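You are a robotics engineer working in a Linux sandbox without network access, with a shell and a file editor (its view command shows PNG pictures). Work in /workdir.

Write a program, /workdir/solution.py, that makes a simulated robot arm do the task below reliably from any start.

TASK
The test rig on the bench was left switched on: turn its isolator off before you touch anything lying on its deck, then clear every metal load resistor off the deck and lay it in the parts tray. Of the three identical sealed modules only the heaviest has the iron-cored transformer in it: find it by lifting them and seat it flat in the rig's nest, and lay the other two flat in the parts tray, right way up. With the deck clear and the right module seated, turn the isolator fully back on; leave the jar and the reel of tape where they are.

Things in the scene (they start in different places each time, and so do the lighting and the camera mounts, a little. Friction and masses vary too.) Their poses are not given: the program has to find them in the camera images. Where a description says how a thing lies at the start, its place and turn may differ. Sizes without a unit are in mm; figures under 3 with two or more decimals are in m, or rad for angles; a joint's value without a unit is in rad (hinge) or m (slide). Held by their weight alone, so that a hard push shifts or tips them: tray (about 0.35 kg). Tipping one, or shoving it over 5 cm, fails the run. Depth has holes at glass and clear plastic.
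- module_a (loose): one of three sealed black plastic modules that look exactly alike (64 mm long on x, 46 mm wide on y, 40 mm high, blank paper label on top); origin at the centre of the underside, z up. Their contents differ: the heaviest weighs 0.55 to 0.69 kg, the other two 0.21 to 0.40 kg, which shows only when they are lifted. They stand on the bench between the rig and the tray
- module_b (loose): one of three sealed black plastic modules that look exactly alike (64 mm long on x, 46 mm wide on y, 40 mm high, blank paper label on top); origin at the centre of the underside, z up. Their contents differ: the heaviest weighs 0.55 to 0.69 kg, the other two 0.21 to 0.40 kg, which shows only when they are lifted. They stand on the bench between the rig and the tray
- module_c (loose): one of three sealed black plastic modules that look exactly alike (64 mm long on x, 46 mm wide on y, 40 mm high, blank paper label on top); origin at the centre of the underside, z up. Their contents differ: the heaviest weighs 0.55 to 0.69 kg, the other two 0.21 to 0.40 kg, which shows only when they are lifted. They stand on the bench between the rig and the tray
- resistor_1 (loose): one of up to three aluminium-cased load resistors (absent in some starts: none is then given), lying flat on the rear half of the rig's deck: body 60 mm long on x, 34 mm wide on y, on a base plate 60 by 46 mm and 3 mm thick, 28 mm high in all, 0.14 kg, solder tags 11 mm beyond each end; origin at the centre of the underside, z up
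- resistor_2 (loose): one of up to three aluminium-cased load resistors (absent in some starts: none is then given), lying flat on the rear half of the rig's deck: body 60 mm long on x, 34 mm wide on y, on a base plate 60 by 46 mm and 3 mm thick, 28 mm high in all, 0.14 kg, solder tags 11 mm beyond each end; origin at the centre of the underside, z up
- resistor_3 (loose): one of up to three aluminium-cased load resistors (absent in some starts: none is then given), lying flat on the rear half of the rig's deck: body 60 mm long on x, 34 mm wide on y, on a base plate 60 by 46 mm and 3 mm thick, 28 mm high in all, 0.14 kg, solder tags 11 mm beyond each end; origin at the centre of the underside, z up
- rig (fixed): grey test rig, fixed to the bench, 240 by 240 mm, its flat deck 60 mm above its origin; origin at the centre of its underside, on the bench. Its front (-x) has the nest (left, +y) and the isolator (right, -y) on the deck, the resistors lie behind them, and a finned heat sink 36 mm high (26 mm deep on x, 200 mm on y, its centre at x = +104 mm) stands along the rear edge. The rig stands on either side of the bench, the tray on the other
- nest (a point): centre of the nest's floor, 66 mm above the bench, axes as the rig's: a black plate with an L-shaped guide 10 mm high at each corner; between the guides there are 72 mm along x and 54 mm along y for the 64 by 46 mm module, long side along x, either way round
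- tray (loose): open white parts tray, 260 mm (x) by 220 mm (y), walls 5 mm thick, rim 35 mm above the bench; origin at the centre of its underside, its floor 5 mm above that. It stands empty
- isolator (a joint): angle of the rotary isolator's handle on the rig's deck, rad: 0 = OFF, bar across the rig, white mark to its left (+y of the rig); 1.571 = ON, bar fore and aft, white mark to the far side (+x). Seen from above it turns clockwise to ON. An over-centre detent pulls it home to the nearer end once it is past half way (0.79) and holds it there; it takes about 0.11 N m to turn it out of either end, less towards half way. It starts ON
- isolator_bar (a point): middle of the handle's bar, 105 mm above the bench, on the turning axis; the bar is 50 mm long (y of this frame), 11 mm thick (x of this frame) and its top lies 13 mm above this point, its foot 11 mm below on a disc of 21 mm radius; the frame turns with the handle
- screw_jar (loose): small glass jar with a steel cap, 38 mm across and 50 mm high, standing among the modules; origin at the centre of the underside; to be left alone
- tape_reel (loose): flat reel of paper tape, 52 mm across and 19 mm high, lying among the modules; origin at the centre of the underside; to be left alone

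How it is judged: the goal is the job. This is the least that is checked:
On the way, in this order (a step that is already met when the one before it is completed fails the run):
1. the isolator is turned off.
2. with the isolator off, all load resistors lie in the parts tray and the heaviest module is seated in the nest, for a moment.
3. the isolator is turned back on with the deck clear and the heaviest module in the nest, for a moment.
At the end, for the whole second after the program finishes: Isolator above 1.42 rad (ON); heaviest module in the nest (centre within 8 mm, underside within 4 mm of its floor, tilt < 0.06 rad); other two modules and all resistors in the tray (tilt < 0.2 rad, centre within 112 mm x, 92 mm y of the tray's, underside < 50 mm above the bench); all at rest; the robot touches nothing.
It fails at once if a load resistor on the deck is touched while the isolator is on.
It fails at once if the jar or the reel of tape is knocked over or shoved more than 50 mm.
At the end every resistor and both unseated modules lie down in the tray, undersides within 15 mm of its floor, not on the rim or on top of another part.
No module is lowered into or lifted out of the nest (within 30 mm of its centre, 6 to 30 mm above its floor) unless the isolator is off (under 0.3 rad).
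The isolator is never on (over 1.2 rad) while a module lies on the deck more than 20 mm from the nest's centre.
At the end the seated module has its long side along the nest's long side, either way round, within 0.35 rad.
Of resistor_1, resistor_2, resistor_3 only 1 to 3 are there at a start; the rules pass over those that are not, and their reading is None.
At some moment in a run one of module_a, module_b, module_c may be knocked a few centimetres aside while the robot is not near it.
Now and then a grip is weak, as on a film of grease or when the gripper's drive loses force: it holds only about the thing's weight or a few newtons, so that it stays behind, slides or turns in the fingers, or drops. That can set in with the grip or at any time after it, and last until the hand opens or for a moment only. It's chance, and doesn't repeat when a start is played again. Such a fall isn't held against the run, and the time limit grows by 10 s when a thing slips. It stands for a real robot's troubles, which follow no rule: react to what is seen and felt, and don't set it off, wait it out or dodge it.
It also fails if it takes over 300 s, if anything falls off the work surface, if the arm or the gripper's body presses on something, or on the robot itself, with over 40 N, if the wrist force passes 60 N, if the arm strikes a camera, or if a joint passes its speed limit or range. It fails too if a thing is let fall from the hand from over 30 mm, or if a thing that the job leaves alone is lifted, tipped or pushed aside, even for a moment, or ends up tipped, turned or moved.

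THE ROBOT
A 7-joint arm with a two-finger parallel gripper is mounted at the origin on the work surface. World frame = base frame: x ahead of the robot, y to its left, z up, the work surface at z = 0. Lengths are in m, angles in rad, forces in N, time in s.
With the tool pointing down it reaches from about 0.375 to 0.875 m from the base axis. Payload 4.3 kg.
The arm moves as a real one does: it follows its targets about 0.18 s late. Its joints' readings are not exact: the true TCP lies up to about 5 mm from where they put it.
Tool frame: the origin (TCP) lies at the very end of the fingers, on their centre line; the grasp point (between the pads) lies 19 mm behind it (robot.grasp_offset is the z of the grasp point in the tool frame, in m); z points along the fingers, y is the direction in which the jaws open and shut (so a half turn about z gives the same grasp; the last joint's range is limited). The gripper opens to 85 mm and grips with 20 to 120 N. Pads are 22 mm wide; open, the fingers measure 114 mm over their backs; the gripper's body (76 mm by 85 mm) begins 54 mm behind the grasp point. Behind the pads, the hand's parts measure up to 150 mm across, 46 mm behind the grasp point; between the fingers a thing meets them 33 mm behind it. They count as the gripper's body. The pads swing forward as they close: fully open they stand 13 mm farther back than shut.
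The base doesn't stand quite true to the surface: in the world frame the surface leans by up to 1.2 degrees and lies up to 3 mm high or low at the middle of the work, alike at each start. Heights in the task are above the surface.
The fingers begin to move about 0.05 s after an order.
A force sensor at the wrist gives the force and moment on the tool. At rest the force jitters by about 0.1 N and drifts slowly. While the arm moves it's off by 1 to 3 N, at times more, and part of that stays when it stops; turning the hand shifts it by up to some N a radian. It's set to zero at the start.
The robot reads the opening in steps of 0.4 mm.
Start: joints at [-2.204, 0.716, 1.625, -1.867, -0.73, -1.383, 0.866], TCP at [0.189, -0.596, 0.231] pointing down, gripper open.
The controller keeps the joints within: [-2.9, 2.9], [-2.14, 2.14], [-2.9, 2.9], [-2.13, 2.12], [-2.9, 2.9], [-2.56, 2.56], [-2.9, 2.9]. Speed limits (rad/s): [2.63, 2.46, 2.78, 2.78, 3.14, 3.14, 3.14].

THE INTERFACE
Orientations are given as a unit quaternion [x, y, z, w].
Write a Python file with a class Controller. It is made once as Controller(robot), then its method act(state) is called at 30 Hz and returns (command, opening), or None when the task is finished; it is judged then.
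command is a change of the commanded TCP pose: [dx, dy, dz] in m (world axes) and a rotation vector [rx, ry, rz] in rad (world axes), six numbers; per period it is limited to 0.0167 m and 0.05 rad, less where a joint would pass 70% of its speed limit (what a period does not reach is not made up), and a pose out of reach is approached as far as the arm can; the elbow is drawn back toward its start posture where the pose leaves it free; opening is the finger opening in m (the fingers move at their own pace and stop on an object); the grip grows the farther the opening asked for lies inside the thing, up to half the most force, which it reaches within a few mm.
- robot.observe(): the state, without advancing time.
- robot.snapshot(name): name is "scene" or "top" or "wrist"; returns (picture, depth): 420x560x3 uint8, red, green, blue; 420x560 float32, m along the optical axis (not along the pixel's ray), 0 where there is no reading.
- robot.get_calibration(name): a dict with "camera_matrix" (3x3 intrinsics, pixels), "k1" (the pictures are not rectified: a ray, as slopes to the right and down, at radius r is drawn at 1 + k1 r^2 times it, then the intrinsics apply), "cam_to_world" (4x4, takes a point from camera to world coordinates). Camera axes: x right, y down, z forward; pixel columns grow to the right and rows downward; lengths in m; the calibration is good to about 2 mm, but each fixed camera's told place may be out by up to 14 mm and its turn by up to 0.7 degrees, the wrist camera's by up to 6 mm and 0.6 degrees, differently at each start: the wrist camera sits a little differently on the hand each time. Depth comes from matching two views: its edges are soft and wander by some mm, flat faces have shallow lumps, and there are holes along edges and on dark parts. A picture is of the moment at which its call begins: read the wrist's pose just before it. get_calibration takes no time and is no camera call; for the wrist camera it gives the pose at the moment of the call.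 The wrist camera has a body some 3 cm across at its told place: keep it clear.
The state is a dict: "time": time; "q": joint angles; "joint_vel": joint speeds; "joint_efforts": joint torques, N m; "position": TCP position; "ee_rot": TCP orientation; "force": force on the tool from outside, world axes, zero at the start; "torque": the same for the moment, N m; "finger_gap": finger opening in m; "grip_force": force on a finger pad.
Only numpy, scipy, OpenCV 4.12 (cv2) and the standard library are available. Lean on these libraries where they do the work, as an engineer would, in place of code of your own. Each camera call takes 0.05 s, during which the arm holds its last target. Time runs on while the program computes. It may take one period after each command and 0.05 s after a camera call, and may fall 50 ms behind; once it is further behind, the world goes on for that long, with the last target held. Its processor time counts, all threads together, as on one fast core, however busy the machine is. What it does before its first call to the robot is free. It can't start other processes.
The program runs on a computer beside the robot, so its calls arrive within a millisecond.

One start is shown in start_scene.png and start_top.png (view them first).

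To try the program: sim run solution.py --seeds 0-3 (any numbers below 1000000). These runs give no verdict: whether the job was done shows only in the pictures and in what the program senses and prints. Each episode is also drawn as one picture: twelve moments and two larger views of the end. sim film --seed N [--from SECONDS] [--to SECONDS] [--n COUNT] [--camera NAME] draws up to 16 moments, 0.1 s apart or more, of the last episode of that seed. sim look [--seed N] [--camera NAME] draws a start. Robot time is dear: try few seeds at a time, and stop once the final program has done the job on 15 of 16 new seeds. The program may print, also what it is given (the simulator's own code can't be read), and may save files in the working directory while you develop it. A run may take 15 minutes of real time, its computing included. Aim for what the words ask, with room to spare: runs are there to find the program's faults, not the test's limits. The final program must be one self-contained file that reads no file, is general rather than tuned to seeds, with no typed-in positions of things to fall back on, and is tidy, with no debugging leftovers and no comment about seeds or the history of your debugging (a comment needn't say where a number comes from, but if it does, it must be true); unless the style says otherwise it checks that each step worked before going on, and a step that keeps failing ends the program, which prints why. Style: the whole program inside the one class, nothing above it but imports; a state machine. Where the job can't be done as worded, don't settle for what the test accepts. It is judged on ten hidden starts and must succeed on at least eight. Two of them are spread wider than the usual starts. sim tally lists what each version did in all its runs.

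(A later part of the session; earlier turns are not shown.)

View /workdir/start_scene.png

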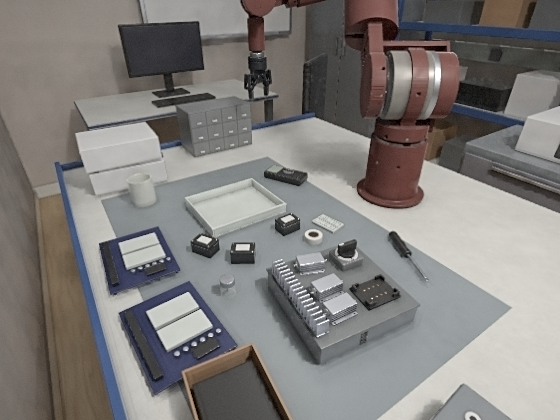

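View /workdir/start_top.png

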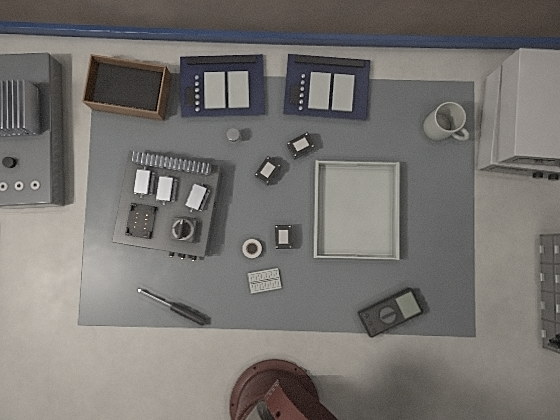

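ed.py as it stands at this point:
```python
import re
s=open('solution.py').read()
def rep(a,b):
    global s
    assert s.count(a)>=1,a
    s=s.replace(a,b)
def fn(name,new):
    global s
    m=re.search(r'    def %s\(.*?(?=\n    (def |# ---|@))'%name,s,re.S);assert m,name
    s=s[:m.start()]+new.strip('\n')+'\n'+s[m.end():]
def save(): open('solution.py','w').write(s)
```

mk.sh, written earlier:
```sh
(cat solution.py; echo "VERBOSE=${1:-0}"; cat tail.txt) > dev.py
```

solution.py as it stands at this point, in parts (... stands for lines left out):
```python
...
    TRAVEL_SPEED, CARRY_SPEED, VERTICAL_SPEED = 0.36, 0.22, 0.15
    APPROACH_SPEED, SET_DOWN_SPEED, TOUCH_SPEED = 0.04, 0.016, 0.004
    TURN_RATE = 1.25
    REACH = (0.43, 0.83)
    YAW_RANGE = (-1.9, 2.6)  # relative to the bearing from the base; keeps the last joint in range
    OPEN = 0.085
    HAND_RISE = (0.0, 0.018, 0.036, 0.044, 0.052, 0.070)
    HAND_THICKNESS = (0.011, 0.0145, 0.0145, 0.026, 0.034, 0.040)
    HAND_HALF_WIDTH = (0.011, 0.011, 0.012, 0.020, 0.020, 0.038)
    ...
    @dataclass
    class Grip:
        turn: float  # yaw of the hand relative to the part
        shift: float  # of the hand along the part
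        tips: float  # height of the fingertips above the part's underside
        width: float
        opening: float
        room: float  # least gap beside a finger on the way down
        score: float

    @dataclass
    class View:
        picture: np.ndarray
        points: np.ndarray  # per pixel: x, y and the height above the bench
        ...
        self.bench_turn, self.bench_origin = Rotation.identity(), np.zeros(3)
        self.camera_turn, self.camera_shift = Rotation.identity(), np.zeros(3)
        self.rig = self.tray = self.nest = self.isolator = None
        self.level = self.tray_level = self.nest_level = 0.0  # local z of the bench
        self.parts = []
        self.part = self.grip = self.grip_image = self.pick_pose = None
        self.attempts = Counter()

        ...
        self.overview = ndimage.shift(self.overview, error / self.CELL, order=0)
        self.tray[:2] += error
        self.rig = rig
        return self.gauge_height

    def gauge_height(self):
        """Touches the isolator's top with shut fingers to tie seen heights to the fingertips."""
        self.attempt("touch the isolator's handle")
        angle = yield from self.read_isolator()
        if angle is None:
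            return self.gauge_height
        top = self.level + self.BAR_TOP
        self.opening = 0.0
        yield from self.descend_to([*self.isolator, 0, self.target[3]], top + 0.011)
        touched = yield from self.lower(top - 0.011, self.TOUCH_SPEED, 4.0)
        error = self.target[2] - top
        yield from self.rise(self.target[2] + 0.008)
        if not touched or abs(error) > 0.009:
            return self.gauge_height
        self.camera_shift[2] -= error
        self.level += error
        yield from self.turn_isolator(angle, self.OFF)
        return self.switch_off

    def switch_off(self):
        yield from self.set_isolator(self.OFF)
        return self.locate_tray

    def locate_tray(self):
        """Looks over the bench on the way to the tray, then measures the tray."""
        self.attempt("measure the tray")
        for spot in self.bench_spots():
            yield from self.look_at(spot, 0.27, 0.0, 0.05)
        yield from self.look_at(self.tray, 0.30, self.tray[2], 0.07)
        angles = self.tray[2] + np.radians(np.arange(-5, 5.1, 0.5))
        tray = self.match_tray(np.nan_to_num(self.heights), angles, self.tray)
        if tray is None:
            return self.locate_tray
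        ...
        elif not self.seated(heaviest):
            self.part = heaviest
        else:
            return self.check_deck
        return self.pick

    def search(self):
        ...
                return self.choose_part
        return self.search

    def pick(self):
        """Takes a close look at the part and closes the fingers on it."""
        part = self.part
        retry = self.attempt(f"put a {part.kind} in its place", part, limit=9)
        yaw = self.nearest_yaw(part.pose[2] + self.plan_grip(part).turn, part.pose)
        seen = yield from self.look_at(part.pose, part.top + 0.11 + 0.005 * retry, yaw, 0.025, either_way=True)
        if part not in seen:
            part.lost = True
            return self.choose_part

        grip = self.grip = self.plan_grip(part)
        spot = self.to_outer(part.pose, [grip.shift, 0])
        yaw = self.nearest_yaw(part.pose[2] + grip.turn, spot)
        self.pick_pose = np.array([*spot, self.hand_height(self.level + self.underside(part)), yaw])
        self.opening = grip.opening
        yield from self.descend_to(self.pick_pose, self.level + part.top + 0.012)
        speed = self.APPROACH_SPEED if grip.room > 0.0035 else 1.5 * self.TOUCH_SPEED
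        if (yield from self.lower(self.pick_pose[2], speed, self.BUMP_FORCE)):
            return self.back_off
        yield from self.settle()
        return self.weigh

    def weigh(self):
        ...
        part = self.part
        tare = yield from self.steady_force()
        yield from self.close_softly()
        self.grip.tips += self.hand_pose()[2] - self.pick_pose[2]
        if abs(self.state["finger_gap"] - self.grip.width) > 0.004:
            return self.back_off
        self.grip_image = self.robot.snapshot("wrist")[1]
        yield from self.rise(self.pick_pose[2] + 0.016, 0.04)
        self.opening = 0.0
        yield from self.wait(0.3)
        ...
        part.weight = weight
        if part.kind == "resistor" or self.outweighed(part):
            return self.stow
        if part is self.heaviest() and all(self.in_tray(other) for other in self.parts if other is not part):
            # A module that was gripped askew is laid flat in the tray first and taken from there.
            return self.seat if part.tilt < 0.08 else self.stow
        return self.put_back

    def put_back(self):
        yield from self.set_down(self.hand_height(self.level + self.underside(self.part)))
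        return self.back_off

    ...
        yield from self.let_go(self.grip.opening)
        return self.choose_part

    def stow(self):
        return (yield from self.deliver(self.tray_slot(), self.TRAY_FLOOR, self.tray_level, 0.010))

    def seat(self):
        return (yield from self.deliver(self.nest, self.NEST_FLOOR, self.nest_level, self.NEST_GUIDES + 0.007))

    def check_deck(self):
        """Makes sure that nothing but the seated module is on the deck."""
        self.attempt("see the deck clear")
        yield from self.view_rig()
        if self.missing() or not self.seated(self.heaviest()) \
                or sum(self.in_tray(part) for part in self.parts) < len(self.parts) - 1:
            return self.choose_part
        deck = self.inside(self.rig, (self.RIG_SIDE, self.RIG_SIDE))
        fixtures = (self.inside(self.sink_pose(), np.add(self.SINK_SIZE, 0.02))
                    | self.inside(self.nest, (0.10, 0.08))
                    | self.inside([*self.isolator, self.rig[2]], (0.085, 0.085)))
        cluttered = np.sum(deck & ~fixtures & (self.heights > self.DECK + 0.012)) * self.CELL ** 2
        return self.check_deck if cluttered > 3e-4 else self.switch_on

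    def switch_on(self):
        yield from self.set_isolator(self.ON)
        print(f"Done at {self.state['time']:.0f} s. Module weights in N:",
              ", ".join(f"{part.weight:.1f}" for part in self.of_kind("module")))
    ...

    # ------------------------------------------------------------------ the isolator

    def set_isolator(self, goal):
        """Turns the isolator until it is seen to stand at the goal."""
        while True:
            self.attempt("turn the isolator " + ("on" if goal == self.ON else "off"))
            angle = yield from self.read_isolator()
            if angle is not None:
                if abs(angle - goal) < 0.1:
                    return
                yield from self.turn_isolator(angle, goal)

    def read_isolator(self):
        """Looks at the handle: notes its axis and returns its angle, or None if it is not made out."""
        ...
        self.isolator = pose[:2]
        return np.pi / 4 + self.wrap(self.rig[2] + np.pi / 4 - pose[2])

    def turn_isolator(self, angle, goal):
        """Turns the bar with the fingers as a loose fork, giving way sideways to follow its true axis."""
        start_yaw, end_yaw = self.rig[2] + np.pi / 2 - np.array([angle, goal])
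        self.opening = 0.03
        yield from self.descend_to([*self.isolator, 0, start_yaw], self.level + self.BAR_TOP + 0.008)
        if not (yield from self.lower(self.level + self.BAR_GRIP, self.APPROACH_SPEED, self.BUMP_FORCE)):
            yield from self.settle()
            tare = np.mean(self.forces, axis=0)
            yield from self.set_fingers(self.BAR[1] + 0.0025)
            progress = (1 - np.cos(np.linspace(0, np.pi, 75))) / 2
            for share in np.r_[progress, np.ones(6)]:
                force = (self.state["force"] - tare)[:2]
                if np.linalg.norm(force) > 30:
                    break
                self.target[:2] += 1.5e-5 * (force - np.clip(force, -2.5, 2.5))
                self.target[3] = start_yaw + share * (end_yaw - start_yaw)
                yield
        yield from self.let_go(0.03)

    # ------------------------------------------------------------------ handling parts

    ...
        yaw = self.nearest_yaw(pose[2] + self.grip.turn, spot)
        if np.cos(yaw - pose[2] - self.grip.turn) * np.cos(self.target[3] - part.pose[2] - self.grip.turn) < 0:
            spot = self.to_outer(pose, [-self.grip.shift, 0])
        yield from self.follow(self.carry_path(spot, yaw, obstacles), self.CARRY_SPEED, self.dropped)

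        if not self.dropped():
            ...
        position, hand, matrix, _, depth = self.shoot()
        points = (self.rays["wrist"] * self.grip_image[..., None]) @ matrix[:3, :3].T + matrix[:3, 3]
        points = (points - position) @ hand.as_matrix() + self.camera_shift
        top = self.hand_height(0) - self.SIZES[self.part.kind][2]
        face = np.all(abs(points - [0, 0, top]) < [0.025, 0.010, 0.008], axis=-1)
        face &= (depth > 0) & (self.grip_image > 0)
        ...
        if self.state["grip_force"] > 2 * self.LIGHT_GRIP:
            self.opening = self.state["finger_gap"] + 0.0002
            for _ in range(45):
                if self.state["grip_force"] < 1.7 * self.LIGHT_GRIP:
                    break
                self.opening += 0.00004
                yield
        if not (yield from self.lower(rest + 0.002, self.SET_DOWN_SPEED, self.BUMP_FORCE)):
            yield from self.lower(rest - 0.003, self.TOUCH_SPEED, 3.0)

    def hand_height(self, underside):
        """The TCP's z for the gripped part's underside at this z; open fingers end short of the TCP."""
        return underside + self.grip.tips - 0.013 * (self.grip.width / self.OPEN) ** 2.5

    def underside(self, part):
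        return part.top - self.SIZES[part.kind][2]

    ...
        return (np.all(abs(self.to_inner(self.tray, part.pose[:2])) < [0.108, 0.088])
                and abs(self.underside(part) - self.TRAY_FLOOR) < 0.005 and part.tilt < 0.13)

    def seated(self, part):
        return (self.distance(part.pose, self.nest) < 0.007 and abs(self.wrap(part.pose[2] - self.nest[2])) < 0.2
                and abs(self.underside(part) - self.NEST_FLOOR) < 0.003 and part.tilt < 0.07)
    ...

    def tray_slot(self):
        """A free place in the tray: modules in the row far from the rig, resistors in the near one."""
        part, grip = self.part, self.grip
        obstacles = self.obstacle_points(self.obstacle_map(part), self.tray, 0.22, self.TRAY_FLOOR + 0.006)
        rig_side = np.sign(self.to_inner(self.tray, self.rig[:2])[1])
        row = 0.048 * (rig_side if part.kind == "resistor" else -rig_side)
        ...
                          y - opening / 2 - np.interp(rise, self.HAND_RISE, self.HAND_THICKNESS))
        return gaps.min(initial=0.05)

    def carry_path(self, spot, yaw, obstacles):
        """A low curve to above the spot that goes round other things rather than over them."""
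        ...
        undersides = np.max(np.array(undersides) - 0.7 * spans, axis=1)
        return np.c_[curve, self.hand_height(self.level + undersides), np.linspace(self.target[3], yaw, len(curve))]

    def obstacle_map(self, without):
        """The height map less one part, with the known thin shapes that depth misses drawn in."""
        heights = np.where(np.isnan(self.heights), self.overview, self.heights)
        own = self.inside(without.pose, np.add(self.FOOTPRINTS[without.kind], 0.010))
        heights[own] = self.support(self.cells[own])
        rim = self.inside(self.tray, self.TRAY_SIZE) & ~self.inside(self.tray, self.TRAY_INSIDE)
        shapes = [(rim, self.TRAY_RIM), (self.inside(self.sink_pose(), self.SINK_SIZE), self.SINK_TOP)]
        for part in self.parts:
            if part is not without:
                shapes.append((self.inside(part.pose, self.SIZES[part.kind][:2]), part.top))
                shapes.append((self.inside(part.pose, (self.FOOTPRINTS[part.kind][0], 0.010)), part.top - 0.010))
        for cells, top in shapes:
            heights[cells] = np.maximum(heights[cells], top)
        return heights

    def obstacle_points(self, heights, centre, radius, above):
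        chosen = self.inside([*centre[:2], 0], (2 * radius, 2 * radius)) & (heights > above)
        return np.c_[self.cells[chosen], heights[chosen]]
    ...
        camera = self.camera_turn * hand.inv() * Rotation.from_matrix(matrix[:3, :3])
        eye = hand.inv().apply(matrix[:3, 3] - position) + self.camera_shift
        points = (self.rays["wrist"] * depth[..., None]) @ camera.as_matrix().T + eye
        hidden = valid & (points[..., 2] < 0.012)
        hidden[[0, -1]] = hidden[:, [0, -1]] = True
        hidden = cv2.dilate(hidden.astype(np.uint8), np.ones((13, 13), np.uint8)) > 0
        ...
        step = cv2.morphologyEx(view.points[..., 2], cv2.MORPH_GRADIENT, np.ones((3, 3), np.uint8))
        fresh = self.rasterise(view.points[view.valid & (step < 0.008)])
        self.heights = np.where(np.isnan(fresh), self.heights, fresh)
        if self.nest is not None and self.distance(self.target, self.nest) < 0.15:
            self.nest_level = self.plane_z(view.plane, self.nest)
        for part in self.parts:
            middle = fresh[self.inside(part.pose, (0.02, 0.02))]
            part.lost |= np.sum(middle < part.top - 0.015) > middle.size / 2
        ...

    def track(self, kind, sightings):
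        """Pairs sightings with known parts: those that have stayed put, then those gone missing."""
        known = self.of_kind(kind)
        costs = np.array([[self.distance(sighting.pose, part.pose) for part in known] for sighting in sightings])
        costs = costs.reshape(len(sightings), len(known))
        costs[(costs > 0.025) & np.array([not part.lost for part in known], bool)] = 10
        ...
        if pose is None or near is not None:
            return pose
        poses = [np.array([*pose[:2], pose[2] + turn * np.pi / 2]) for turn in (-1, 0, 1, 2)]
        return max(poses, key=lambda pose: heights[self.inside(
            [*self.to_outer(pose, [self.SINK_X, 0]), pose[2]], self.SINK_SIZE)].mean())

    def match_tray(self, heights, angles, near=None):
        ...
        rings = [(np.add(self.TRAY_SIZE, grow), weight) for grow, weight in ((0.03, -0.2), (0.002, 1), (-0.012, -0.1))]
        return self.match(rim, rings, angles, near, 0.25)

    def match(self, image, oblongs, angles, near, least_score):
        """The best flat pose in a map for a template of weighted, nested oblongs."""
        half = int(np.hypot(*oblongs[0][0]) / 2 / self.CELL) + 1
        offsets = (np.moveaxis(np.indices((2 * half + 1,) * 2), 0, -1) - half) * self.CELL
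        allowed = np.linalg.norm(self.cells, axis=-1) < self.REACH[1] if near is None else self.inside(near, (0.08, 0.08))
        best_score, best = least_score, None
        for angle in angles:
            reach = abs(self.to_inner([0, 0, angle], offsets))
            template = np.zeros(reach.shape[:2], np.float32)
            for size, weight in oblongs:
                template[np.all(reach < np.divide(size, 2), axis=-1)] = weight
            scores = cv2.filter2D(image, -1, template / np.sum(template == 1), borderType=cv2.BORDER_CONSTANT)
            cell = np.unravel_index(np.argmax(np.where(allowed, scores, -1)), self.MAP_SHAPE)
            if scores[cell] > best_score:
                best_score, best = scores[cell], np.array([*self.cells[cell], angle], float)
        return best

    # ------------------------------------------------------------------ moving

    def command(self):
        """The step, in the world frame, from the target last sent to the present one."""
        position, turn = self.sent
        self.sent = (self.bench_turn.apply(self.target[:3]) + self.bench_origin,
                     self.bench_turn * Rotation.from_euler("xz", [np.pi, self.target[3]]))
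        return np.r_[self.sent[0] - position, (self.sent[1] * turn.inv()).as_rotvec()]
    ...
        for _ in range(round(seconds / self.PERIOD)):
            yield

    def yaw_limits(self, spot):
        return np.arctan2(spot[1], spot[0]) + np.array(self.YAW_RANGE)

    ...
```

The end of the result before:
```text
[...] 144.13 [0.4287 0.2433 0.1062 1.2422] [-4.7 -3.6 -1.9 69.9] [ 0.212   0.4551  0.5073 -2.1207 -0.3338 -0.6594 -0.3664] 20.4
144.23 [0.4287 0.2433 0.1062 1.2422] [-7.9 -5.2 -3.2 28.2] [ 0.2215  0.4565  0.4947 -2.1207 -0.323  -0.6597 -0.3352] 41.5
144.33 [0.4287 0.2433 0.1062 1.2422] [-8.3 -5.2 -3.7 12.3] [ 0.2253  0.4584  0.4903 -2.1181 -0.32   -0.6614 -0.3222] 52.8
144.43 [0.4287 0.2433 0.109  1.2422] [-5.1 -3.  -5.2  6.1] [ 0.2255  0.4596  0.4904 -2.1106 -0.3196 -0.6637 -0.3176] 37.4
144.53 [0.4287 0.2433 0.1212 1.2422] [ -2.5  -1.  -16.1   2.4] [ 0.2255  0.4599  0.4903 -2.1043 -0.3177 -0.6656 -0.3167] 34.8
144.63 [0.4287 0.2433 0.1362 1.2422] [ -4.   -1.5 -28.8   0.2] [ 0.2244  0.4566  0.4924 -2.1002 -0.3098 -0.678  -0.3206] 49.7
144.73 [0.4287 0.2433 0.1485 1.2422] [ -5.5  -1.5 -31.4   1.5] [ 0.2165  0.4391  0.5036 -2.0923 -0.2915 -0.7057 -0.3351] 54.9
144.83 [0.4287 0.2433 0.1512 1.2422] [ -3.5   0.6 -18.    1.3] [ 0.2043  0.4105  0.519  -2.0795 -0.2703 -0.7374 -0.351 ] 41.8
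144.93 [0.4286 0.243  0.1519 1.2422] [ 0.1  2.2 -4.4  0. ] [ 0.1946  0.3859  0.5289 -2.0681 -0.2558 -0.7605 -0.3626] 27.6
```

```bash
cd /workdir; python3 - <<'E'
import numpy as np,glob
np.set_printoptions(suppress=True,precision=3,linewidth=190)
X=[];Y=[];Q=[]
for u in (17534476,17534565,17534353,17347513):
    D=np.loadtxt('data/tr_%d.txt'%u)[::6];r=np.hypot(D[:,5],D[:,6]);az=np.arctan2(D[:,6],D[:,5]);q=D[:,14:21]
    X.append(np.diff(np.c_[r,D[:,7],D[:,8],az,D[:,0]],axis=0));Y.append(np.diff(q[:,2:4],axis=0));Q.append(np.c_[q[1:,2],np.minimum(q[1:,3],q[:-1,3]),np.maximum(q[1:,3],q[:-1,3])])
X,Y,Q=map(np.vstack,(X,Y,Q))
for q3 in ((-1,.45),(.45,.8),(.8,1.1),(1.1,1.8)):
  for q4 in ((-2.117,-2.04),(-2.04,-1.95),(-1.95,-1.7)):
    k=(Q[:,0]>q3[0])&(Q[:,0]<q3[1])&(Q[:,1]>q4[0])&(Q[:,2]<q4[1])
    if k.sum()<25:continue
    c=np.linalg.lstsq(X[k],Y[k],rcond=None)[0];print(q3,q4,k.sum(),'dq3',c[:,0],'dq4',c[:,1],np.std(Y[k]-X[k]@c,axis=0))
print((Q[:,1]<-2.118).mean())
E
```

```text
(-1, 0.45) (-2.117, -2.04) 144 dq3 [ 5.117  0.703  0.179 -0.367 -0.031] dq4 [ 0.745  0.328 -0.062  0.124  0.011] [0.022 0.006]
(-1, 0.45) (-2.04, -1.95) 117 dq3 [ 0.24   0.456  0.273 -0.063  0.019] dq4 [ 1.875  0.447 -0.083  0.019  0.004] [0.006 0.006]
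(-1, 0.45) (-1.95, -1.7) 34 dq3 [ 0.954  0.18   0.177 -0.107  0.164] dq4 [ 2.289  0.88  -0.087  0.063 -0.044] [0.017 0.007]
(0.45, 0.8) (-2.117, -2.04) 293 dq3 [ 4.93   1.811  0.032 -0.136 -0.027] dq4 [ 0.804  0.363 -0.01   0.019  0.008] [0.02  0.005]
(0.45, 0.8) (-2.04, -1.95) 128 dq3 [0.163 1.213 0.252 0.11  0.01 ] dq4 [ 2.     0.265 -0.102  0.045  0.   ] [0.004 0.004]
(0.45, 0.8) (-1.95, -1.7) 86 dq3 [ 1.138  0.796  0.273 -0.063  0.139] dq4 [ 2.398  0.638 -0.065 -0.013 -0.038] [0.018 0.007]
(0.8, 1.1) (-2.117, -2.04) 166 dq3 [ 5.836  2.594  0.15  -0.163 -0.022] dq4 [ 1.128  0.143 -0.046  0.038  0.005] [0.026 0.005]
(0.8, 1.1) (-2.04, -1.95) 272 dq3 [0.156 1.273 0.242 0.077 0.008] dq4 [ 2.277  0.376 -0.049 -0.098 -0.003] [0.004 0.005]
(0.8, 1.1) (-1.95, -1.7) 168 dq3 [ 0.558  0.798  0.247 -0.034  0.103] dq4 [ 2.289  0.81  -0.074  0.017 -0.024] [0.012 0.007]
(1.1, 1.8) (-2.117, -2.04) 239 dq3 [ 3.735  2.029  0.158  0.388 -0.018] dq4 [ 1.787  0.393 -0.035 -0.022  0.   ] [0.021 0.005]
(1.1, 1.8) (-2.04, -1.95) 143 dq3 [-0.603  1.466  0.225 -0.042 -0.006] dq4 [ 2.616  0.8   -0.041  0.033 -0.001] [0.007 0.005]
(1.1, 1.8) (-1.95, -1.7) 530 dq3 [-0.306  1.073  0.162  0.014  0.028] dq4 [ 2.897  0.498 -0.03  -0.003 -0.005] [0.01  0.006]
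0.12076202776880852
```

```bash
cd /workdir; python3 - <<'E'
from ed import *
rep("""    OPEN = 0.085
""","""    ELBOW, ELBOW_STOP = 3, -2.13  # the joint that folds up against its stop near the base
    ELBOW_PER_RADIUS, ELBOW_PER_HEIGHT, ELBOW_PER_YAW = 2.1, 0.7, 0.07
    OPEN = 0.085
""")
rep("""        shift: float  # of the hand along the part
""","""        shift: float  # of the hand along the part, as planned
""")
rep("""        score: float

""","""        score: float
        ahead: float = 0.0  # the part's centre on the hand's x axis, once gripped

""")
rep("""        self.level = self.tray_level = self.nest_level = 0.0  # local z of the bench
""","""        self.isolator_angle = self.ON
        self.level = 0.0  # z of the bench under the hand at the last look
""")
rep("self.part = self.grip = self.grip_image = self.pick_pose = None","self.part = self.held = self.grip = self.grip_image = None")
fn('gauge_height','''
    def gauge_height(self):
        """Touches the isolator's top with shut fingers to tie seen heights to the fingertips."""
        self.attempt("touch the isolator's handle")
        if not (yield from self.read_isolator(self.OFF)):
            return self.gauge_height
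        top = self.level + self.BAR_TOP
        self.opening = 0.0
        yield from self.descend_to([*self.isolator, top + 0.011, self.target[3]])
        touched = yield from self.lower(top - 0.011, self.TOUCH_SPEED, 4.0)
        error = self.target[2] - top
        yield from self.rise(self.target[2] + 0.008)
        if not touched or abs(error) > 0.009:
            return self.gauge_height
        self.camera_shift[2] -= error
        self.level += error
        yield from self.turn_isolator(self.OFF)
        return self.switch_off
''')
fn('locate_tray','''
    def locate_tray(self):
        """Looks over the bench on the way to the tray, then measures the tray."""
        self.attempt("measure the tray")
        for spot in self.bench_spots():
            yield from self.look_at(spot, 0.27, 0.0, 0.05)
        return self.choose_part if (yield from self.view_tray()) else self.locate_tray
''')
rep("            return self.check_deck\n        return self.pick","            return self.inspect\n        return self.pick")
fn('pick','''
    def pick(self):
        """Takes a close look at the part and brings the open fingers down round it."""
        part = self.part
        self.attempt(f"put a {part.kind} in its place", part, limit=9)
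        yaw = self.nearest_yaw(part.pose[2] + self.plan_grip(part).turn, part.pose)
        if part not in (yield from self.look_at(part.pose, part.top + 0.11, yaw, 0.025, descent=0.14)):
            part.lost = True
            return self.choose_part

        grip = self.grip = self.plan_grip(part)
        spot = self.to_outer(part.pose, [grip.shift, 0])
        yaw = self.nearest_yaw(part.pose[2] + grip.turn, spot)
        self.opening = grip.opening
        yield from self.descend_to([*spot, self.level + part.top + 0.012, yaw])
        speed = self.APPROACH_SPEED if grip.room > 0.0035 else 1.5 * self.TOUCH_SPEED
        if (yield from self.lower(self.hand_height(self.underside(part)), speed, self.BUMP_FORCE)):
            return self.back_off
        yield from self.settle(0.0025)
        return self.weigh
''')
rep("""        self.grip.tips += self.hand_pose()[2] - self.pick_pose[2]
""","""        x, y, z, yaw = self.hand_pose()
        self.grip.tips += z - self.hand_height(self.underside(part))
        self.grip.ahead = self.to_inner([x, y, yaw], part.pose[:2])[0]
""")
rep("self.rise(self.pick_pose[2] + 0.016, 0.04)","self.rise(self.target[2] + 0.016, 0.04)")
rep("self.set_down(self.hand_height(self.level + self.underside(self.part)))","self.set_down(self.hand_height(self.underside(self.part)))")
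fn('stow','''
    def stow(self):
        """Lays the held part in the tray, in a place that is seen to be free on arrival."""
        self.take_along()
        view = yield from self.carry_and_look(self.tray_slot())
        if view:
            self.refit_tray()
            yield from self.place(self.tray_slot(), self.TRAY_FLOOR, 0.010)
        return self.confirm
''')
fn('seat','''
    def seat(self):
        """Seats the held module in the nest, which is measured anew on arrival."""
        self.take_along()
        view = yield from self.carry_and_look(self.nest)
        if view:
            nest = self.find_nest(view)
            self.nest = self.nest if nest is None else nest
            yield from self.place(self.nest, self.NEST_FLOOR, self.NEST_GUIDES + 0.007)
        return self.confirm

    def confirm(self):
        """Looks where the part left the hand; until it is seen there it counts as lost."""
        part, self.held = self.held, None
        part.pose[:2], part.lost = self.target[:2], True
        yield from self.rise(self.SAFE_HEIGHT, self.CARRY_SPEED)
        yield from self.look_at(part.pose, self.support(part.pose) + 0.19, self.target[3], 0.025)
        return self.choose_part
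''')
fn('check_deck','''
    def inspect(self):
        """Makes sure that the tray holds its parts, and the deck nothing but the seated module."""
        self.attempt("see the deck clear and the parts in their places")
        yield from self.view_tray()
        yield from self.view_rig()
        heaviest = self.heaviest()
        if self.missing() or not (self.seated(heaviest) and self.others_stowed(heaviest)):
            return self.choose_part
        deck = self.inside(self.rig, (self.RIG_SIDE, self.RIG_SIDE))
        fixtures = (self.inside(self.sink_pose(self.rig), np.add(self.SINK_SIZE, 0.02))
                    | self.inside(self.nest, (0.10, 0.08))
                    | self.inside([*self.isolator, self.rig[2]], (0.085, 0.085)))
        cluttered = np.sum(deck & ~fixtures & (self.heights > self.DECK + 0.012)) * self.CELL ** 2
        return self.inspect if cluttered > 3e-4 else self.switch_on
''')
rep("all(self.in_tray(other) for other in self.parts if other is not part):","self.others_stowed(part):")
rep("""    def seated(self, part):""","""    def others_stowed(self, part):
        return all(self.in_tray(other) for other in self.parts if other is not part)

    def seated(self, part):""")
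fn('sink_pose','''
    def sink_pose(self, rig):
        return [*self.to_outer(rig, [self.SINK_X, 0]), rig[2]]
''')
rep("self.sink_pose(),","self.sink_pose(self.rig),")
rep("""heights[self.inside(
            [*self.to_outer(pose, [self.SINK_X, 0]), pose[2]], self.SINK_SIZE)].mean())""","heights[self.inside(self.sink_pose(pose), self.SINK_SIZE)].mean())")
fn('set_isolator','''
    def set_isolator(self, goal):
        """Turns the isolator until it is seen to stand at the goal."""
        while True:
            self.attempt("turn the isolator " + ("on" if goal == self.ON else "off"), limit=7)
            if (yield from self.read_isolator(goal)):
                if abs(self.isolator_angle - goal) < 0.1:
                    return
                yield from self.turn_isolator(goal)
''')
fn('read_isolator','''
    def read_isolator(self, goal):
        """Looks at the handle and notes its axis and its angle; returns whether it was made out."""
        quarter = self.front_quarter(-1)
        yaw = self.rig[2] + np.pi / 2 - self.isolator_angle
        yield from self.travel([*self.to_outer([*quarter, yaw], [-0.025, 0]), self.BAR_TOP + 0.09, yaw])
        if abs(self.isolator_angle - goal) > 0.1:
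            yield from self.free_elbow(0.1, max(self.isolator_angle - goal, 0))
        view = self.develop(self.shoot())
        self.record(view)
        near = np.linalg.norm(view.points[..., :2] - quarter, axis=-1) < 0.05
        top = view.valid & near & (abs(view.points[..., 2] - self.BAR_TOP) < 0.004)
        top = ndimage.binary_opening(top, np.ones((2, 2)))
        if top.sum() < 100:
            return False
        pose, size = self.rectangle(view.points[top])
        if np.any(abs(size - self.BAR) > 0.006):
            return False
        self.isolator = pose[:2]
        self.isolator_angle = np.pi / 4 + self.wrap(self.rig[2] + np.pi / 4 - pose[2])
        return True
''')
rep("def turn_isolator(self, angle, goal)","def turn_isolator(self, goal)")
rep("np.array([angle, goal])","np.array([self.isolator_angle, goal])")
rep("self.descend_to([*self.isolator, 0, start_yaw], self.level + self.BAR_TOP + 0.008)","self.descend_to([*self.isolator, self.level + self.BAR_TOP + 0.008, start_yaw])")
rep("""            yield from self.settle()
            tare = np.mean""","""            yield from self.settle(0.002)
            tare = np.mean""")
rep("self.BAR[1] + 0.0025","self.BAR[1] + 0.005")
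rep("np.linalg.norm(force) > 30","np.linalg.norm(force) > 25")
rep("""                yield
        yield from self.let_go(0.03)""","""                yield
            else:
                self.isolator_angle = goal
        yield from self.let_go(0.03)""")
fn('deliver','''
    def take_along(self):
        """Strikes the lifted part from the map."""
        self.held = self.part
        own = self.inside(self.held.pose, np.add(self.FOOTPRINTS[self.held.kind], 0.010))
        self.heights[own] = self.support(self.cells[own])

    def carry_and_look(self, pose):
        """Carries the held part to just short of a flat pose and returns the view, or None if it fell."""
        yaw = self.nearest_yaw(pose[2] + self.grip.turn, pose)
        spot = self.within_reach(self.to_outer([*pose[:2], yaw], [-0.055, 0]))
        if not (yield from self.carry(self.detour(spot), yaw)):
            return None
        view = self.develop(self.shoot())
        self.record(view)
        return view

    def place(self, pose, floor, gentle_from):
        """Brings the held part over a flat pose, sets it down by feel and lets go."""
        yaw = self.nearest_yaw(pose[2] + self.grip.turn, pose)
        spot = self.to_outer([*pose[:2], yaw], [-self.grip.ahead, 0])
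        rest = self.hand_height(floor)
        corners = [self.target[:2], spot]
        spare = self.ELBOW_PER_RADIUS * (np.linalg.norm(spot) - np.linalg.norm(self.target[:2]))
        room = self.elbow_room(self.target[2] - rest, max(yaw - self.target[3], 0))
        if self.state["q"][self.ELBOW] + spare < self.ELBOW_STOP + room:
            corners.insert(1, self.nearer_base(spot, room))
        curve = np.vstack([np.linspace(start, end, 12) for start, end in zip(corners, corners[1:])])
        if not (yield from self.carry(curve, yaw)):
            return
        firm = self.held_firmly() and self.held.tilt < 0.08
        height = rest + gentle_from + (0 if firm else 0.025)
        yield from self.descend_to([*spot, min(height, self.target[2]), yaw])
        yield from self.set_down(rest)
        yield from self.set_fingers(self.grip.width + 0.010)

    def carry(self, curve, yaw):
        """Takes the held part along a curve, just clear of everything; returns whether it is still held."""
        points = self.obstacle_points(self.obstacle_map(), curve.mean(axis=0), 0.6, 0.03)
        tallest_loose = self.TRAY_FLOOR + self.SIZES["module"][2]
        undersides = []
        for place in curve:
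            gap = np.hypot(*(points[:, :2] - place).T)
            undersides.append(max(points[gap < 0.065, 2].max(initial=tallest_loose) + 0.022,
                                  points[gap < 0.095, 2].max(initial=0) - 0.025))
        spans = np.linalg.norm(curve[:, None] - curve, axis=-1)
        undersides = np.max(np.array(undersides) - 0.7 * spans, axis=1)
        path = np.c_[curve, self.hand_height(undersides), np.linspace(self.target[3], yaw, len(curve))]
        if not (yield from self.follow(path, self.CARRY_SPEED, self.dropped)):
            yield from self.settle(0.005)
        if self.dropped():
            print(f"A {self.held.kind} slipped from the fingers.")
        return not self.dropped()
''')
rep("top = self.hand_height(0) - self.SIZES[self.part.kind][2]","top = self.hand_height(0) - self.level - self.SIZES[self.part.kind][2]")
fn('hand_height','''
    def hand_height(self, underside):
        """The TCP's z with the gripped part's underside this high; open fingers end short of the TCP."""
        return self.level + underside + self.grip.tips - 0.013 * (self.grip.width / self.OPEN) ** 2.5
''')
rep("1.7 * self.LIGHT_GRIP","1.6 * self.LIGHT_GRIP")
rep("self.lower(rest + 0.002, self.SET","self.lower(rest + 0.0025, self.SET")
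rep("""        part, grip = self.part, self.grip
        obstacles = self.obstacle_points(self.obstacle_map(part),""","""        part, grip = self.held, self.grip
        obstacles = self.obstacle_points(self.obstacle_map(),""")
fn('carry_path','''
    def detour(self, spot):
        """A curve from the hand to the spot that goes round other things rather than over them."""
        start, support = self.target[:2], self.support(self.cells)
        raised = self.obstacle_map() > support + 0.012
        hazard = np.zeros(self.MAP_SHAPE)
        for things, cost in ((raised, 3.0), (raised & (support == 0), 12.0)):
            gap = cv2.distanceTransform((~things).astype(np.uint8), cv2.DIST_L2, 3) * self.CELL
            hazard += cost * np.clip(1 - gap / 0.065, 0, 1)

        share = np.linspace(0, 1, 60)[:, None]
        line = start + share * (spot - start)
        across = np.array([[0, -1], [1, 0]]) @ (spot - start)
        curves = np.array([line + 3 * share * (1 - share) * ((1 - share) * early + share * late) * across
                           for early, late in product(np.linspace(-0.5, 0.5, 13), repeat=2)])
        radii = np.linalg.norm(curves, axis=-1)
        costs = 1 + hazard[self.cell_of(curves)[0]] + 1000 * abs(radii - np.clip(radii, *self.REACH))
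        lengths = np.linalg.norm(np.gradient(curves, axis=1), axis=-1)
        return curves[np.argmin(np.sum(costs * lengths, axis=1))]
''')
rep("def obstacle_map(self, without):","def obstacle_map(self, without=None):")
rep("""        own = self.inside(without.pose, np.add(self.FOOTPRINTS[without.kind], 0.010))
        heights[own] = self.support(self.cells[own])
""","""        if without:
            self.erase(heights, without)
""")
rep("""        own = self.inside(self.held.pose, np.add(self.FOOTPRINTS[self.held.kind], 0.010))
        self.heights[own] = self.support(self.cells[own])
""","""        self.erase(self.heights, self.held)
""")
rep("""    def obstacle_points(""","""    def erase(self, heights, part):
        own = self.inside(part.pose, np.add(self.FOOTPRINTS[part.kind], 0.010))
        heights[own] = self.support(self.cells[own])

    def obstacle_points(""")
rep("            if part is not without:\n","            if part not in (without, self.held) and not part.lost:\n")
fn('look_at','''
    def view_tray(self):
        """Looks at the whole tray; returns whether it was made out."""
        yield from self.look_at(self.tray, 0.30, self.tray[2], 0.07)
        return self.refit_tray()

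    def refit_tray(self):
        """Fits the loose tray to the map again; returns whether that worked."""
        angles = self.tray[2] + np.radians(np.arange(-5, 5.1, 0.5))
        tray = self.match_tray(np.nan_to_num(self.heights), angles, self.tray)
        self.tray = self.tray if tray is None else tray
        return tray is not None

    def look_at(self, spot, height, yaw, stand_back, descent=0.0):
        """Looks from above with the hand a little short of the spot; returns the parts seen."""
        yaw = np.clip(yaw, *self.yaw_limits(spot))
        place = self.within_reach(self.to_outer([*spot[:2], yaw], [-stand_back, 0]))
        yield from self.travel([*place, height, yaw])
        if descent:
            yield from self.free_elbow(descent, inward=np.linalg.norm(place) - np.linalg.norm(spot[:2]))
        return self.record(self.develop(self.shoot()))
''')
rep("hidden = valid & (points[..., 2] < 0.012)","hidden = valid & (points[..., 2] < (0.025 if self.held else 0.012))")
rep("""        if self.nest is not None and self.distance(self.target, self.nest) < 0.15:
            self.nest_level = self.plane_z(view.plane, self.nest)
""","")
rep("""        known = self.of_kind(kind)
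""","""        known = [part for part in self.of_kind(kind) if part is not self.held]
""")
fn('match','''
    def match(self, image, oblongs, angles, near, least_score):
        """The best flat pose in a map, or near a given pose, for a template of weighted, nested oblongs."""
        half = int(np.hypot(*oblongs[0][0]) / 2 / self.CELL) + 1
        offsets = (np.moveaxis(np.indices((2 * half + 1,) * 2), 0, -1) - half) * self.CELL
        allowed = np.linalg.norm(self.cells, axis=-1) < self.REACH[1]
        if near is not None:
            allowed = self.inside(near, (0.08, 0.08))
        left, top, width, height = cv2.boundingRect(allowed.astype(np.uint8))
        box = np.s_[top:top + height, left:left + width]
        window = np.pad(image, half)[top:top + height + 2 * half, left:left + width + 2 * half]
        best_score, best = least_score, None
        for angle in angles:
            along, across = np.moveaxis(abs(self.to_inner([0, 0, angle], offsets)), -1, 0)
            template = np.zeros(along.shape, np.float32)
            for size, weight in oblongs:
                template[(along < size[0] / 2) & (across < size[1] / 2)] = weight
            scores = cv2.matchTemplate(window, template, cv2.TM_CCORR) * allowed[box] / np.sum(template == 1)
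            if scores.max() > best_score:
                cell = np.unravel_index(scores.argmax(), scores.shape)
                best_score, best = scores.max(), np.array([*self.cells[box][cell], angle], float)
        return best
''')
fn('descend_to','''
    def free_elbow(self, descent, turn=0.0, inward=0.0):
        """Gives the elbow room for the motion to come: against its stop, it sticks and then jumps."""
        room = self.elbow_room(descent, turn) + self.ELBOW_PER_RADIUS * inward
        if self.state["q"][self.ELBOW] < self.ELBOW_STOP + room:
            home = self.target.copy()
            yield from self.move([*self.nearer_base(home[:2], room), *home[2:]], self.CARRY_SPEED)
            yield from self.move(home, self.CARRY_SPEED)
            yield from self.settle(0.008)

    def elbow_room(self, descent, turn):
        """The angle by which the elbow should be off its stop before a descent and an anticlockwise turn."""
        return 0.03 + self.ELBOW_PER_HEIGHT * descent + self.ELBOW_PER_YAW * turn

    def nearer_base(self, spot, room):
        """The place from which the hand, going outward to the spot, unfolds the elbow by this angle."""
        radius = np.linalg.norm(spot)
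        return spot * max(radius - room / self.ELBOW_PER_RADIUS - 0.005, min(radius, self.LEAST_RADIUS)) / radius

    def descend_to(self, pose):
        """Lines the hand up with a pose while it is still high, then comes down to it."""
        high = max(pose[2], min(self.target[2], pose[2] + 0.05))
        if abs(pose[3] - self.target[3]) > 0.3:
            high = self.target[2]
        yield from self.follow([[*pose[:2], high, pose[3]], pose], self.VERTICAL_SPEED)
        yield from self.settle()
''')
rep("    REACH = (0.43, 0.83)\n","    REACH, LEAST_RADIUS = (0.43, 0.83), 0.385\n")
rep("""    def yaw_limits(""","""    def within_reach(self, spot):
        radius = np.linalg.norm(spot)
        return spot * np.clip(radius, *self.REACH) / radius

    def yaw_limits(""")
save()
t=open('tail.txt').read()
t=t.replace("def read_isolator(s):","def read_isolator(s,g):").replace("super().read_isolator(); s.say('   iso',r,","super().read_isolator(g); s.say('   iso',r,s.isolator_angle,").replace("'None [0'","'iso False'")
t=t.replace("pickle.dump((s.trace,s.shots,cal,keep),open('/workdir/data/run_%s.pkl'%key,'wb'))","""pickle.dump((s.trace,cal,keep),open('/workdir/data/run_%s.pkl'%key,'wb'))
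            for i in range(0,len(s.shots),20): pickle.dump(s.shots[i:i+20],open('/workdir/data/shots_%s_%d.pkl'%(key,i//20),'wb'))""")
t=t.replace("        if r: s.say('   touch","        if s.state['q'][3]<-2.115: s.say('   ELBOW at stop',s.name,s.target)\n        if r: s.say('   touch").replace("'FIRM',","'FIRM','ELBOW',").replace("'search','back_off',","'search',")
open('tail.txt','w').write(t)
E
df -h /workdir | tail -1; rm data/run_*; sh mk.sh 1; time sim run dev.py --seeds 2,5,6
```

```text
/dev/vda        252G  2.3G   79G   3% /
seed 2: ran (168.4 s, 0.73 s of it while the program computed)
  peaks (forces smoothed over 0.04 s; joint_speed as a share of its limit): {'wrist_N': 30.08, 'joint_speed': 0.7}
  printed:
    uid 17886213
    0.0 survey (pk 0)
    0.0 calibrate (pk 0)
    7.9 locate_rig (pk 3)
    10.5 gauge_height (pk 2)
    12.7    slow settle 1.4 [ 0.4011  0.2462  0.208  -0.126 ] [ 0.5214 -1.0081 -0.5398 -2.3803] [-0.04  0.23  0.84 -2.12 -0.2  -0.89  1.04]
    14.9    iso True 1.5759060673994045 [0.4292 0.2428]
    18.4    touch 14.0 mm above goal v=0.004 grip 3 
    24.7 switch_off (pk 21)
    25.8    iso True -0.0029360685227849403 [0.4276 0.2451]
    25.8 locate_tray (pk 3)
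    31.8 pick (pk 3)
    38.0 weigh (pk 3) 3 module [ 0.5515 -0.0944  0.6536] 0.0399 0.01 None [0.0 0.000 0.013 0.062 sc 0.0080]
    40.5 put_back (pk 17) 3 module [ 0.5515 -0.0944  0.6536] 0.0399 0.01 6.33 
    43.1    touch 3.1 mm above goal v=0.004 grip 19 
    43.1 back_off (pk 12)
    43.9 pick (pk 27)
    49.4 weigh (pk 2) 4 module [ 0.6352 -0.0426  1.5539] 0.0398 0.01 None [0.0 0.000 0.013 0.062 sc 0.0080]
    51.9 stow (pk 6) 4 module [ 0.6352 -0.0426  1.5539] 0.0398 0.01 3.39 
    60.8    touch 2.7 mm above goal v=0.004 grip 18 
    61.0 confirm (pk 21)
    63.3 pick (pk 3)
    70.6 weigh (pk 3) 2 module [ 0.4623  0.0173 -0.6536] 0.0398 0.00 None [0.0 0.000 0.013 0.062 sc 0.0080]
    73.1 stow (pk 9) 2 module [ 0.4623  0.0173 -0.6536] 0.0398 0.00 2.48 
    77.6    NOT FIRM 68.69260311126709 0.04466
    81.6    touch 1.8 mm above goal v=0.016 grip 21 EARLY
    81.8 confirm (pk 41)
    84.0 pick (pk 2)
    89.5 weigh (pk 3) 1 resistor [ 0.5208  0.2684 -0.4071] 0.0881 0.01 None [0.0 0.000 0.008 0.050 sc 0.0080]
    92.0 stow (pk 13) 1 resistor [ 0.5208  0.2684 -0.4071] 0.0881 0.01 1.64 
    101.1    touch 2.6 mm above goal v=0.004 grip 18 
    101.3 confirm (pk 14)
    103.2 pick (pk 3)
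    109.3 weigh (pk 3) 0 resistor [ 0.5373  0.3646 -0.0386] 0.0881 0.01 None [0.0 0.000 0.008 0.050 sc 0.0080]
    111.8 stow (pk 3) 0 resistor [ 0.5373  0.3646 -0.0386] 0.0881 0.01 1.42 
    120.0    slow settle 1.9 [ 0.5496 -0.2357  0.0279  1.4312] [ 0.0147 -0.0059  0.101   0.1531] [-0.93  0.77  0.84 -1.97 -0.81 -0.8  -1.04]
    122.3    touch 2.5 mm above goal v=0.004 grip 19 
    122.5 confirm (pk 10)
    124.9 pick (pk 2)
    129.6    slow settle 1.9 [ 0.5679 -0.1155  0.1497  2.2258] [ 0.6515 -0.0058  1.3262 -0.7446] [-0.84  0.55  1.01 -1.96 -0.56 -0.96 -1.77]
    133.8 weigh (pk 6) 3 module [ 0.5522 -0.0945  0.656 ] 0.0399 0.01 6.33 [0.0 0.000 0.013 0.062 sc 0.0080]
    136.3 seat (pk 16) 3 module [ 0.5522 -0.0945  0.656 ] 0.0399 0.01 6.37 
    144.3    slow settle 2.4 [ 0.4455  0.3562  0.0959 -0.1246] [-0.9927 -0.4417 -0.6406  1.0184] [ 0.21  0.58  0.74 -1.97 -0.52 -0.79  1.37]
    146.6    touch 3.8 mm above goal v=0.004 grip 18 
    146.8 confirm (pk 15)
    149.0 inspect (pk 2)
    154.9 switch_on (pk 3)
    159.1    iso True 0.026308769197647686 [0.4275 0.2447]
    166.9    iso True 1.5751558549203288 [0.4284 0.2427]
    Done at 167 s. Module weights in N: 2.5, 6.4, 3.4
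    key 493_294 cam [ 4.9591 -0.7602 -3.0422] [ 0.0028 -0.0007  0.    ] bench [0.0044 0.0189 0.    ] rig [ 0.493  0.295 -0.126] tray [ 0.543  -0.283  -0.1396]
       resistor tray [ 3.3 47.4] yaw 1.56 under 4.5 tilt 0.009 1.42 
       resistor tray [77.1 45.8] yaw 1.54 under 4.6 tilt 0.012 1.64 
       module tray [ 77.3 -49.2] yaw 1.56 under 4.9 tilt 0.005 2.48 
       module nest [-0.2  1.3] yaw -0.00 under 66.3 tilt 0.003 6.37 
       module tray [-101.8  -21.1] yaw -1.56 under 5.2 tilt 0.018 3.39 
seed 5: ran (169.22 s, 0.82 s of it while the program computed)
  peaks (forces smoothed over 0.04 s; joint_speed as a share of its limit): {'wrist_N': 28.49, 'joint_speed': 0.72}
  printed:
    uid 17886213
    0.0 survey (pk 0)
    0.0 calibrate (pk 0)
    5.8 locate_rig (pk 3)
    8.7 gauge_height (pk 3)
    12.1    iso True 1.5723565397195198 [ 0.4248 -0.3605]
    16.9    touch 12.9 mm above goal v=0.004 grip 5 
    22.5 switch_off (pk 18)
    23.6    iso True 0.028159865892334435 [ 0.4243 -0.3603]
    23.6 locate_tray (pk 4)
    30.1 pick (pk 5)
    37.1 weigh (pk 3) 2 module [0.5194 0.1195 0.8187] 0.0393 0.01 None [1.6 0.000 0.013 0.080 sc 0.0049]
    39.6 put_back (pk 20) 2 module [0.5194 0.1195 0.8187] 0.0393 0.01 3.27 
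    42.2    touch 3.2 mm above goal v=0.004 grip 18 
    42.2 back_off (pk 11)
    43.1 pick (pk 23)
    49.6 weigh (pk 2) 0 module [ 0.5258 -0.0187 -0.3416] 0.0392 0.02 None [0.0 0.000 0.013 0.062 sc 0.0080]
    52.1 put_back (pk 18) 0 module [ 0.5258 -0.0187 -0.3416] 0.0392 0.02 6.02 
    54.6    touch 3.0 mm above goal v=0.004 grip 18 
    54.6 back_off (pk 6)
    55.5 pick (pk 18)
    61.4 weigh (pk 2) 3 module [ 0.6894 -0.1207  1.3102] 0.0393 0.01 None [0.0 0.000 0.013 0.062 sc 0.0080]
    63.9    NOT FIRM 68.32165718078613 0.045044999999999995
    The grip on a module is weak: taking it anew.
    63.9 put_back (pk 4) 3 module [ 0.6894 -0.1207  1.3102] 0.0393 0.01 None 
    65.4    touch 0.8 mm above goal v=0.016 grip 20 EARLY
    65.4 back_off (pk 14)
    66.2 pick (pk 39)
    70.5 weigh (pk 2) 3 module [ 0.6887 -0.1208  1.3087] 0.0392 0.01 None [0.0 0.000 0.013 0.062 sc 0.0080]
    73.0 stow (pk 10) 3 module [ 0.6887 -0.1208  1.3087] 0.0392 0.01 2.62 
    78.5    NOT FIRM 68.67164254188538 0.045044999999999995
    82.2    touch 0.9 mm above goal v=0.016 grip 21 EARLY
    82.4 confirm (pk 34)
    84.4 pick (pk 3)
    94.1 weigh (pk 4) 2 module [0.5379 0.0811 0.8689] 0.0394 0.00 3.27 [0.0 0.000 0.013 0.062 sc 0.0080]
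    96.6 stow (pk 15) 2 module [0.5379 0.0811 0.8689] 0.0394 0.00 3.51 
    104.8    touch 2.5 mm above goal v=0.004 grip 17 
    105.0 confirm (pk 13)
    107.2 pick (pk 3)
    117.3 weigh (pk 4) 1 resistor [ 0.5363 -0.2307  1.5656] 0.0872 0.01 None [0.0 0.000 0.008 0.039 sc -0.0013]
    119.8 stow (pk 12) 1 resistor [ 0.5363 -0.2307  1.5656] 0.0872 0.01 1.68 
    128.1    touch 2.8 mm above goal v=0.004 grip 20 
    128.3 confirm (pk 22)
    130.4 pick (pk 3)
    135.9 weigh (pk 3) 0 module [ 0.5267 -0.0187 -0.3394] 0.0392 0.01 6.02 [0.0 0.000 0.013 0.062 sc 0.0080]
    138.4 seat (pk 14) 0 module [ 0.5267 -0.0187 -0.3394] 0.0392 0.01 5.93 
    146.2    touch 3.0 mm above goal v=0.004 grip 17 
    146.4 confirm (pk 27)
    148.7 inspect (pk 2)
    154.4 switch_on (pk 3)
    159.3    iso True -0.01730868287275189 [ 0.4248 -0.3603]
    161.6    slow settle 1.4 [ 0.4248 -0.3603  0.1282  1.5204] [-0.6134  0.9257 -0.3404  0.9114] [-1.47  0.57  1.2  -2.1  -0.67 -0.94 -1.41]
    167.6    iso True 1.598976432711516 [ 0.4247 -0.361 ]
    Done at 168 s. Module weights in N: 5.9, 3.5, 2.6
    key 472_-303 cam [-4.7365 -1.8624 -1.876 ] [ 0.0004 -0.0004  0.    ] bench [0.0021 0.0113 0.    ] rig [ 0.473  -0.303  -0.0677] tray [ 0.567   0.355  -0.1396]
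       module nest [ 1.7 -1.4] yaw 0.02 under 65.4 tilt 0.005 5.93 
       resistor tray [-73.3 -48.8] yaw -1.55 under 4.0 tilt 0.030 1.68 
       module tray [73.2 47.9] yaw -1.55 under 4.6 tilt 0.029 3.51 
       module tray [-74.1  48.3] yaw -1.54 under 4.5 tilt 0.014 2.62 
seed 6: ran (170.91 s, 0.94 s of it while the program computed)
  peaks (forces smoothed over 0.04 s; joint_speed as a share of its limit): {'wrist_N': 43.99, 'joint_speed': 0.72}
  printed:
    uid 17886213
    0.0 survey (pk 0)
    0.0 calibrate (pk 0)
    8.0 locate_rig (pk 4)
    10.4 gauge_height (pk 4)
    14.8    iso True 1.6104081182697079 [0.4473 0.2402]
    19.8    touch 7.6 mm above goal v=0.004 grip 5 
    25.9 switch_off (pk 23)
    27.0    iso True 0.029808029711957063 [0.4463 0.2413]
    27.0 locate_tray (pk 4)
    32.6 pick (pk 4)
    40.4 weigh (pk 4) 3 module [ 0.5378 -0.0533  0.2432] 0.0395 0.01 None [1.6 0.000 0.013 0.080 sc 0.0049]
    42.9 put_back (pk 21) 3 module [ 0.5378 -0.0533  0.2432] 0.0395 0.01 6.03 
    45.4    touch 3.1 mm above goal v=0.004 grip 19 
    45.4 back_off (pk 12)
    46.2 pick (pk 28)
    52.4 weigh (pk 5) 4 module [ 0.688  -0.1218 -0.1998] 0.0395 0.00 None [0.0 0.000 0.020 0.062 sc 0.0059]
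    54.9 stow (pk 7) 4 module [ 0.688  -0.1218 -0.1998] 0.0395 0.00 3.85 
    62.4    touch 3.2 mm above goal v=0.004 grip 19 
    62.6 confirm (pk 17)
    64.8 pick (pk 2)
    75.8 weigh (pk 3) 0 module [0.5717 0.1425 0.3053] 0.0396 0.01 None [1.6 0.000 0.020 0.072 sc -0.0074]
    78.3 stow (pk 23) 0 module [0.5717 0.1425 0.3053] 0.0396 0.01 2.24 
    83.2    NOT FIRM 82.86630536313169 0.062369999999999995
    87.5    touch 1.6 mm above goal v=0.016 grip 19 EARLY
    87.8 confirm (pk 57)
    89.8 pick (pk 3)
    95.1 weigh (pk 4) 2 resistor [ 0.5397  0.2268 -0.0894] 0.0876 0.01 None [0.0 0.000 0.008 0.050 sc 0.0080]
    97.5 stow (pk 10) 2 resistor [ 0.5397  0.2268 -0.0894] 0.0876 0.01 1.61 
    105.9    touch 3.3 mm above goal v=0.004 grip 19 
    106.1 confirm (pk 14)
    108.5 pick (pk 2)
    114.5 weigh (pk 4) 1 resistor [0.5528 0.3644 0.025 ] 0.0875 0.01 None [0.0 0.000 0.008 0.050 sc 0.0080]
    117.0 stow (pk 5) 1 resistor [0.5528 0.3644 0.025 ] 0.0875 0.01 1.45 
    122.5    slow settle 1.4 [ 0.5966 -0.3212  0.0734  1.5272] [-0.7217 -0.2162 -0.3819 -0.398 ] [-1.    0.81  0.91 -1.7  -0.73 -1.03 -1.36]
    127.5    touch 2.4 mm above goal v=0.004 grip 19 
    127.8 confirm (pk 13)
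    130.0 pick (pk 4)
    136.6 weigh (pk 4) 3 module [ 0.5391 -0.0536  0.2349] 0.0395 0.00 6.03 [0.0 0.000 0.013 0.062 sc 0.0080]
    139.1 seat (pk 17) 3 module [ 0.5391 -0.0536  0.2349] 0.0395 0.00 5.89 
    146.4    slow settle 2.1 [ 0.4537  0.3545  0.0889 -0.0324] [-0.4689 -0.7157 -0.2358  0.3019] [ 0.17  0.6   0.78 -1.97 -0.55 -0.81  1.3 ]
    148.7    touch 3.4 mm above goal v=0.004 grip 18 
    148.9 confirm (pk 17)
    151.1 inspect (pk 3)
    157.8 switch_on (pk 4)
    161.8    iso True 0.025619809423644058 [0.4459 0.2413]
    169.4    iso True 1.5856881243993746 [0.4475 0.2404]
    Done at 169 s. Module weights in N: 2.2, 5.9, 3.8
    key 504_298 cam [-0.6491 -2.788   3.3707] [-0.0057  0.0028 -0.    ] bench [0.0047 0.0191 0.    ] rig [ 0.505   0.299  -0.0322] tray [ 0.523  -0.311  -0.0436]
       module tray [ 81.4 -47.6] yaw 1.56 under 4.6 tilt 0.007 2.24 
       resistor tray [75.8 47.6] yaw 1.53 under 4.4 tilt 0.030 1.45 
       resistor tray [-71.4  49.3] yaw -1.53 under 4.5 tilt 0.018 1.61 
       module nest [-0.3 -0.4] yaw 0.02 under 65.9 tilt 0.002 5.89 
       module tray [-73.  -46.5] yaw -1.52 under 4.7 tilt 0.024 3.85 
seed 2 drawn, picture: /workdir/pics/film_21_2.png
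seed 5 drawn, picture: /workdir/pics/film_21_5.png
seed 6 drawn, picture: /workdir/pics/film_21_6.png
3 run

real	2m50.670s
user	0m0.030s
sys	0m0.011s
```

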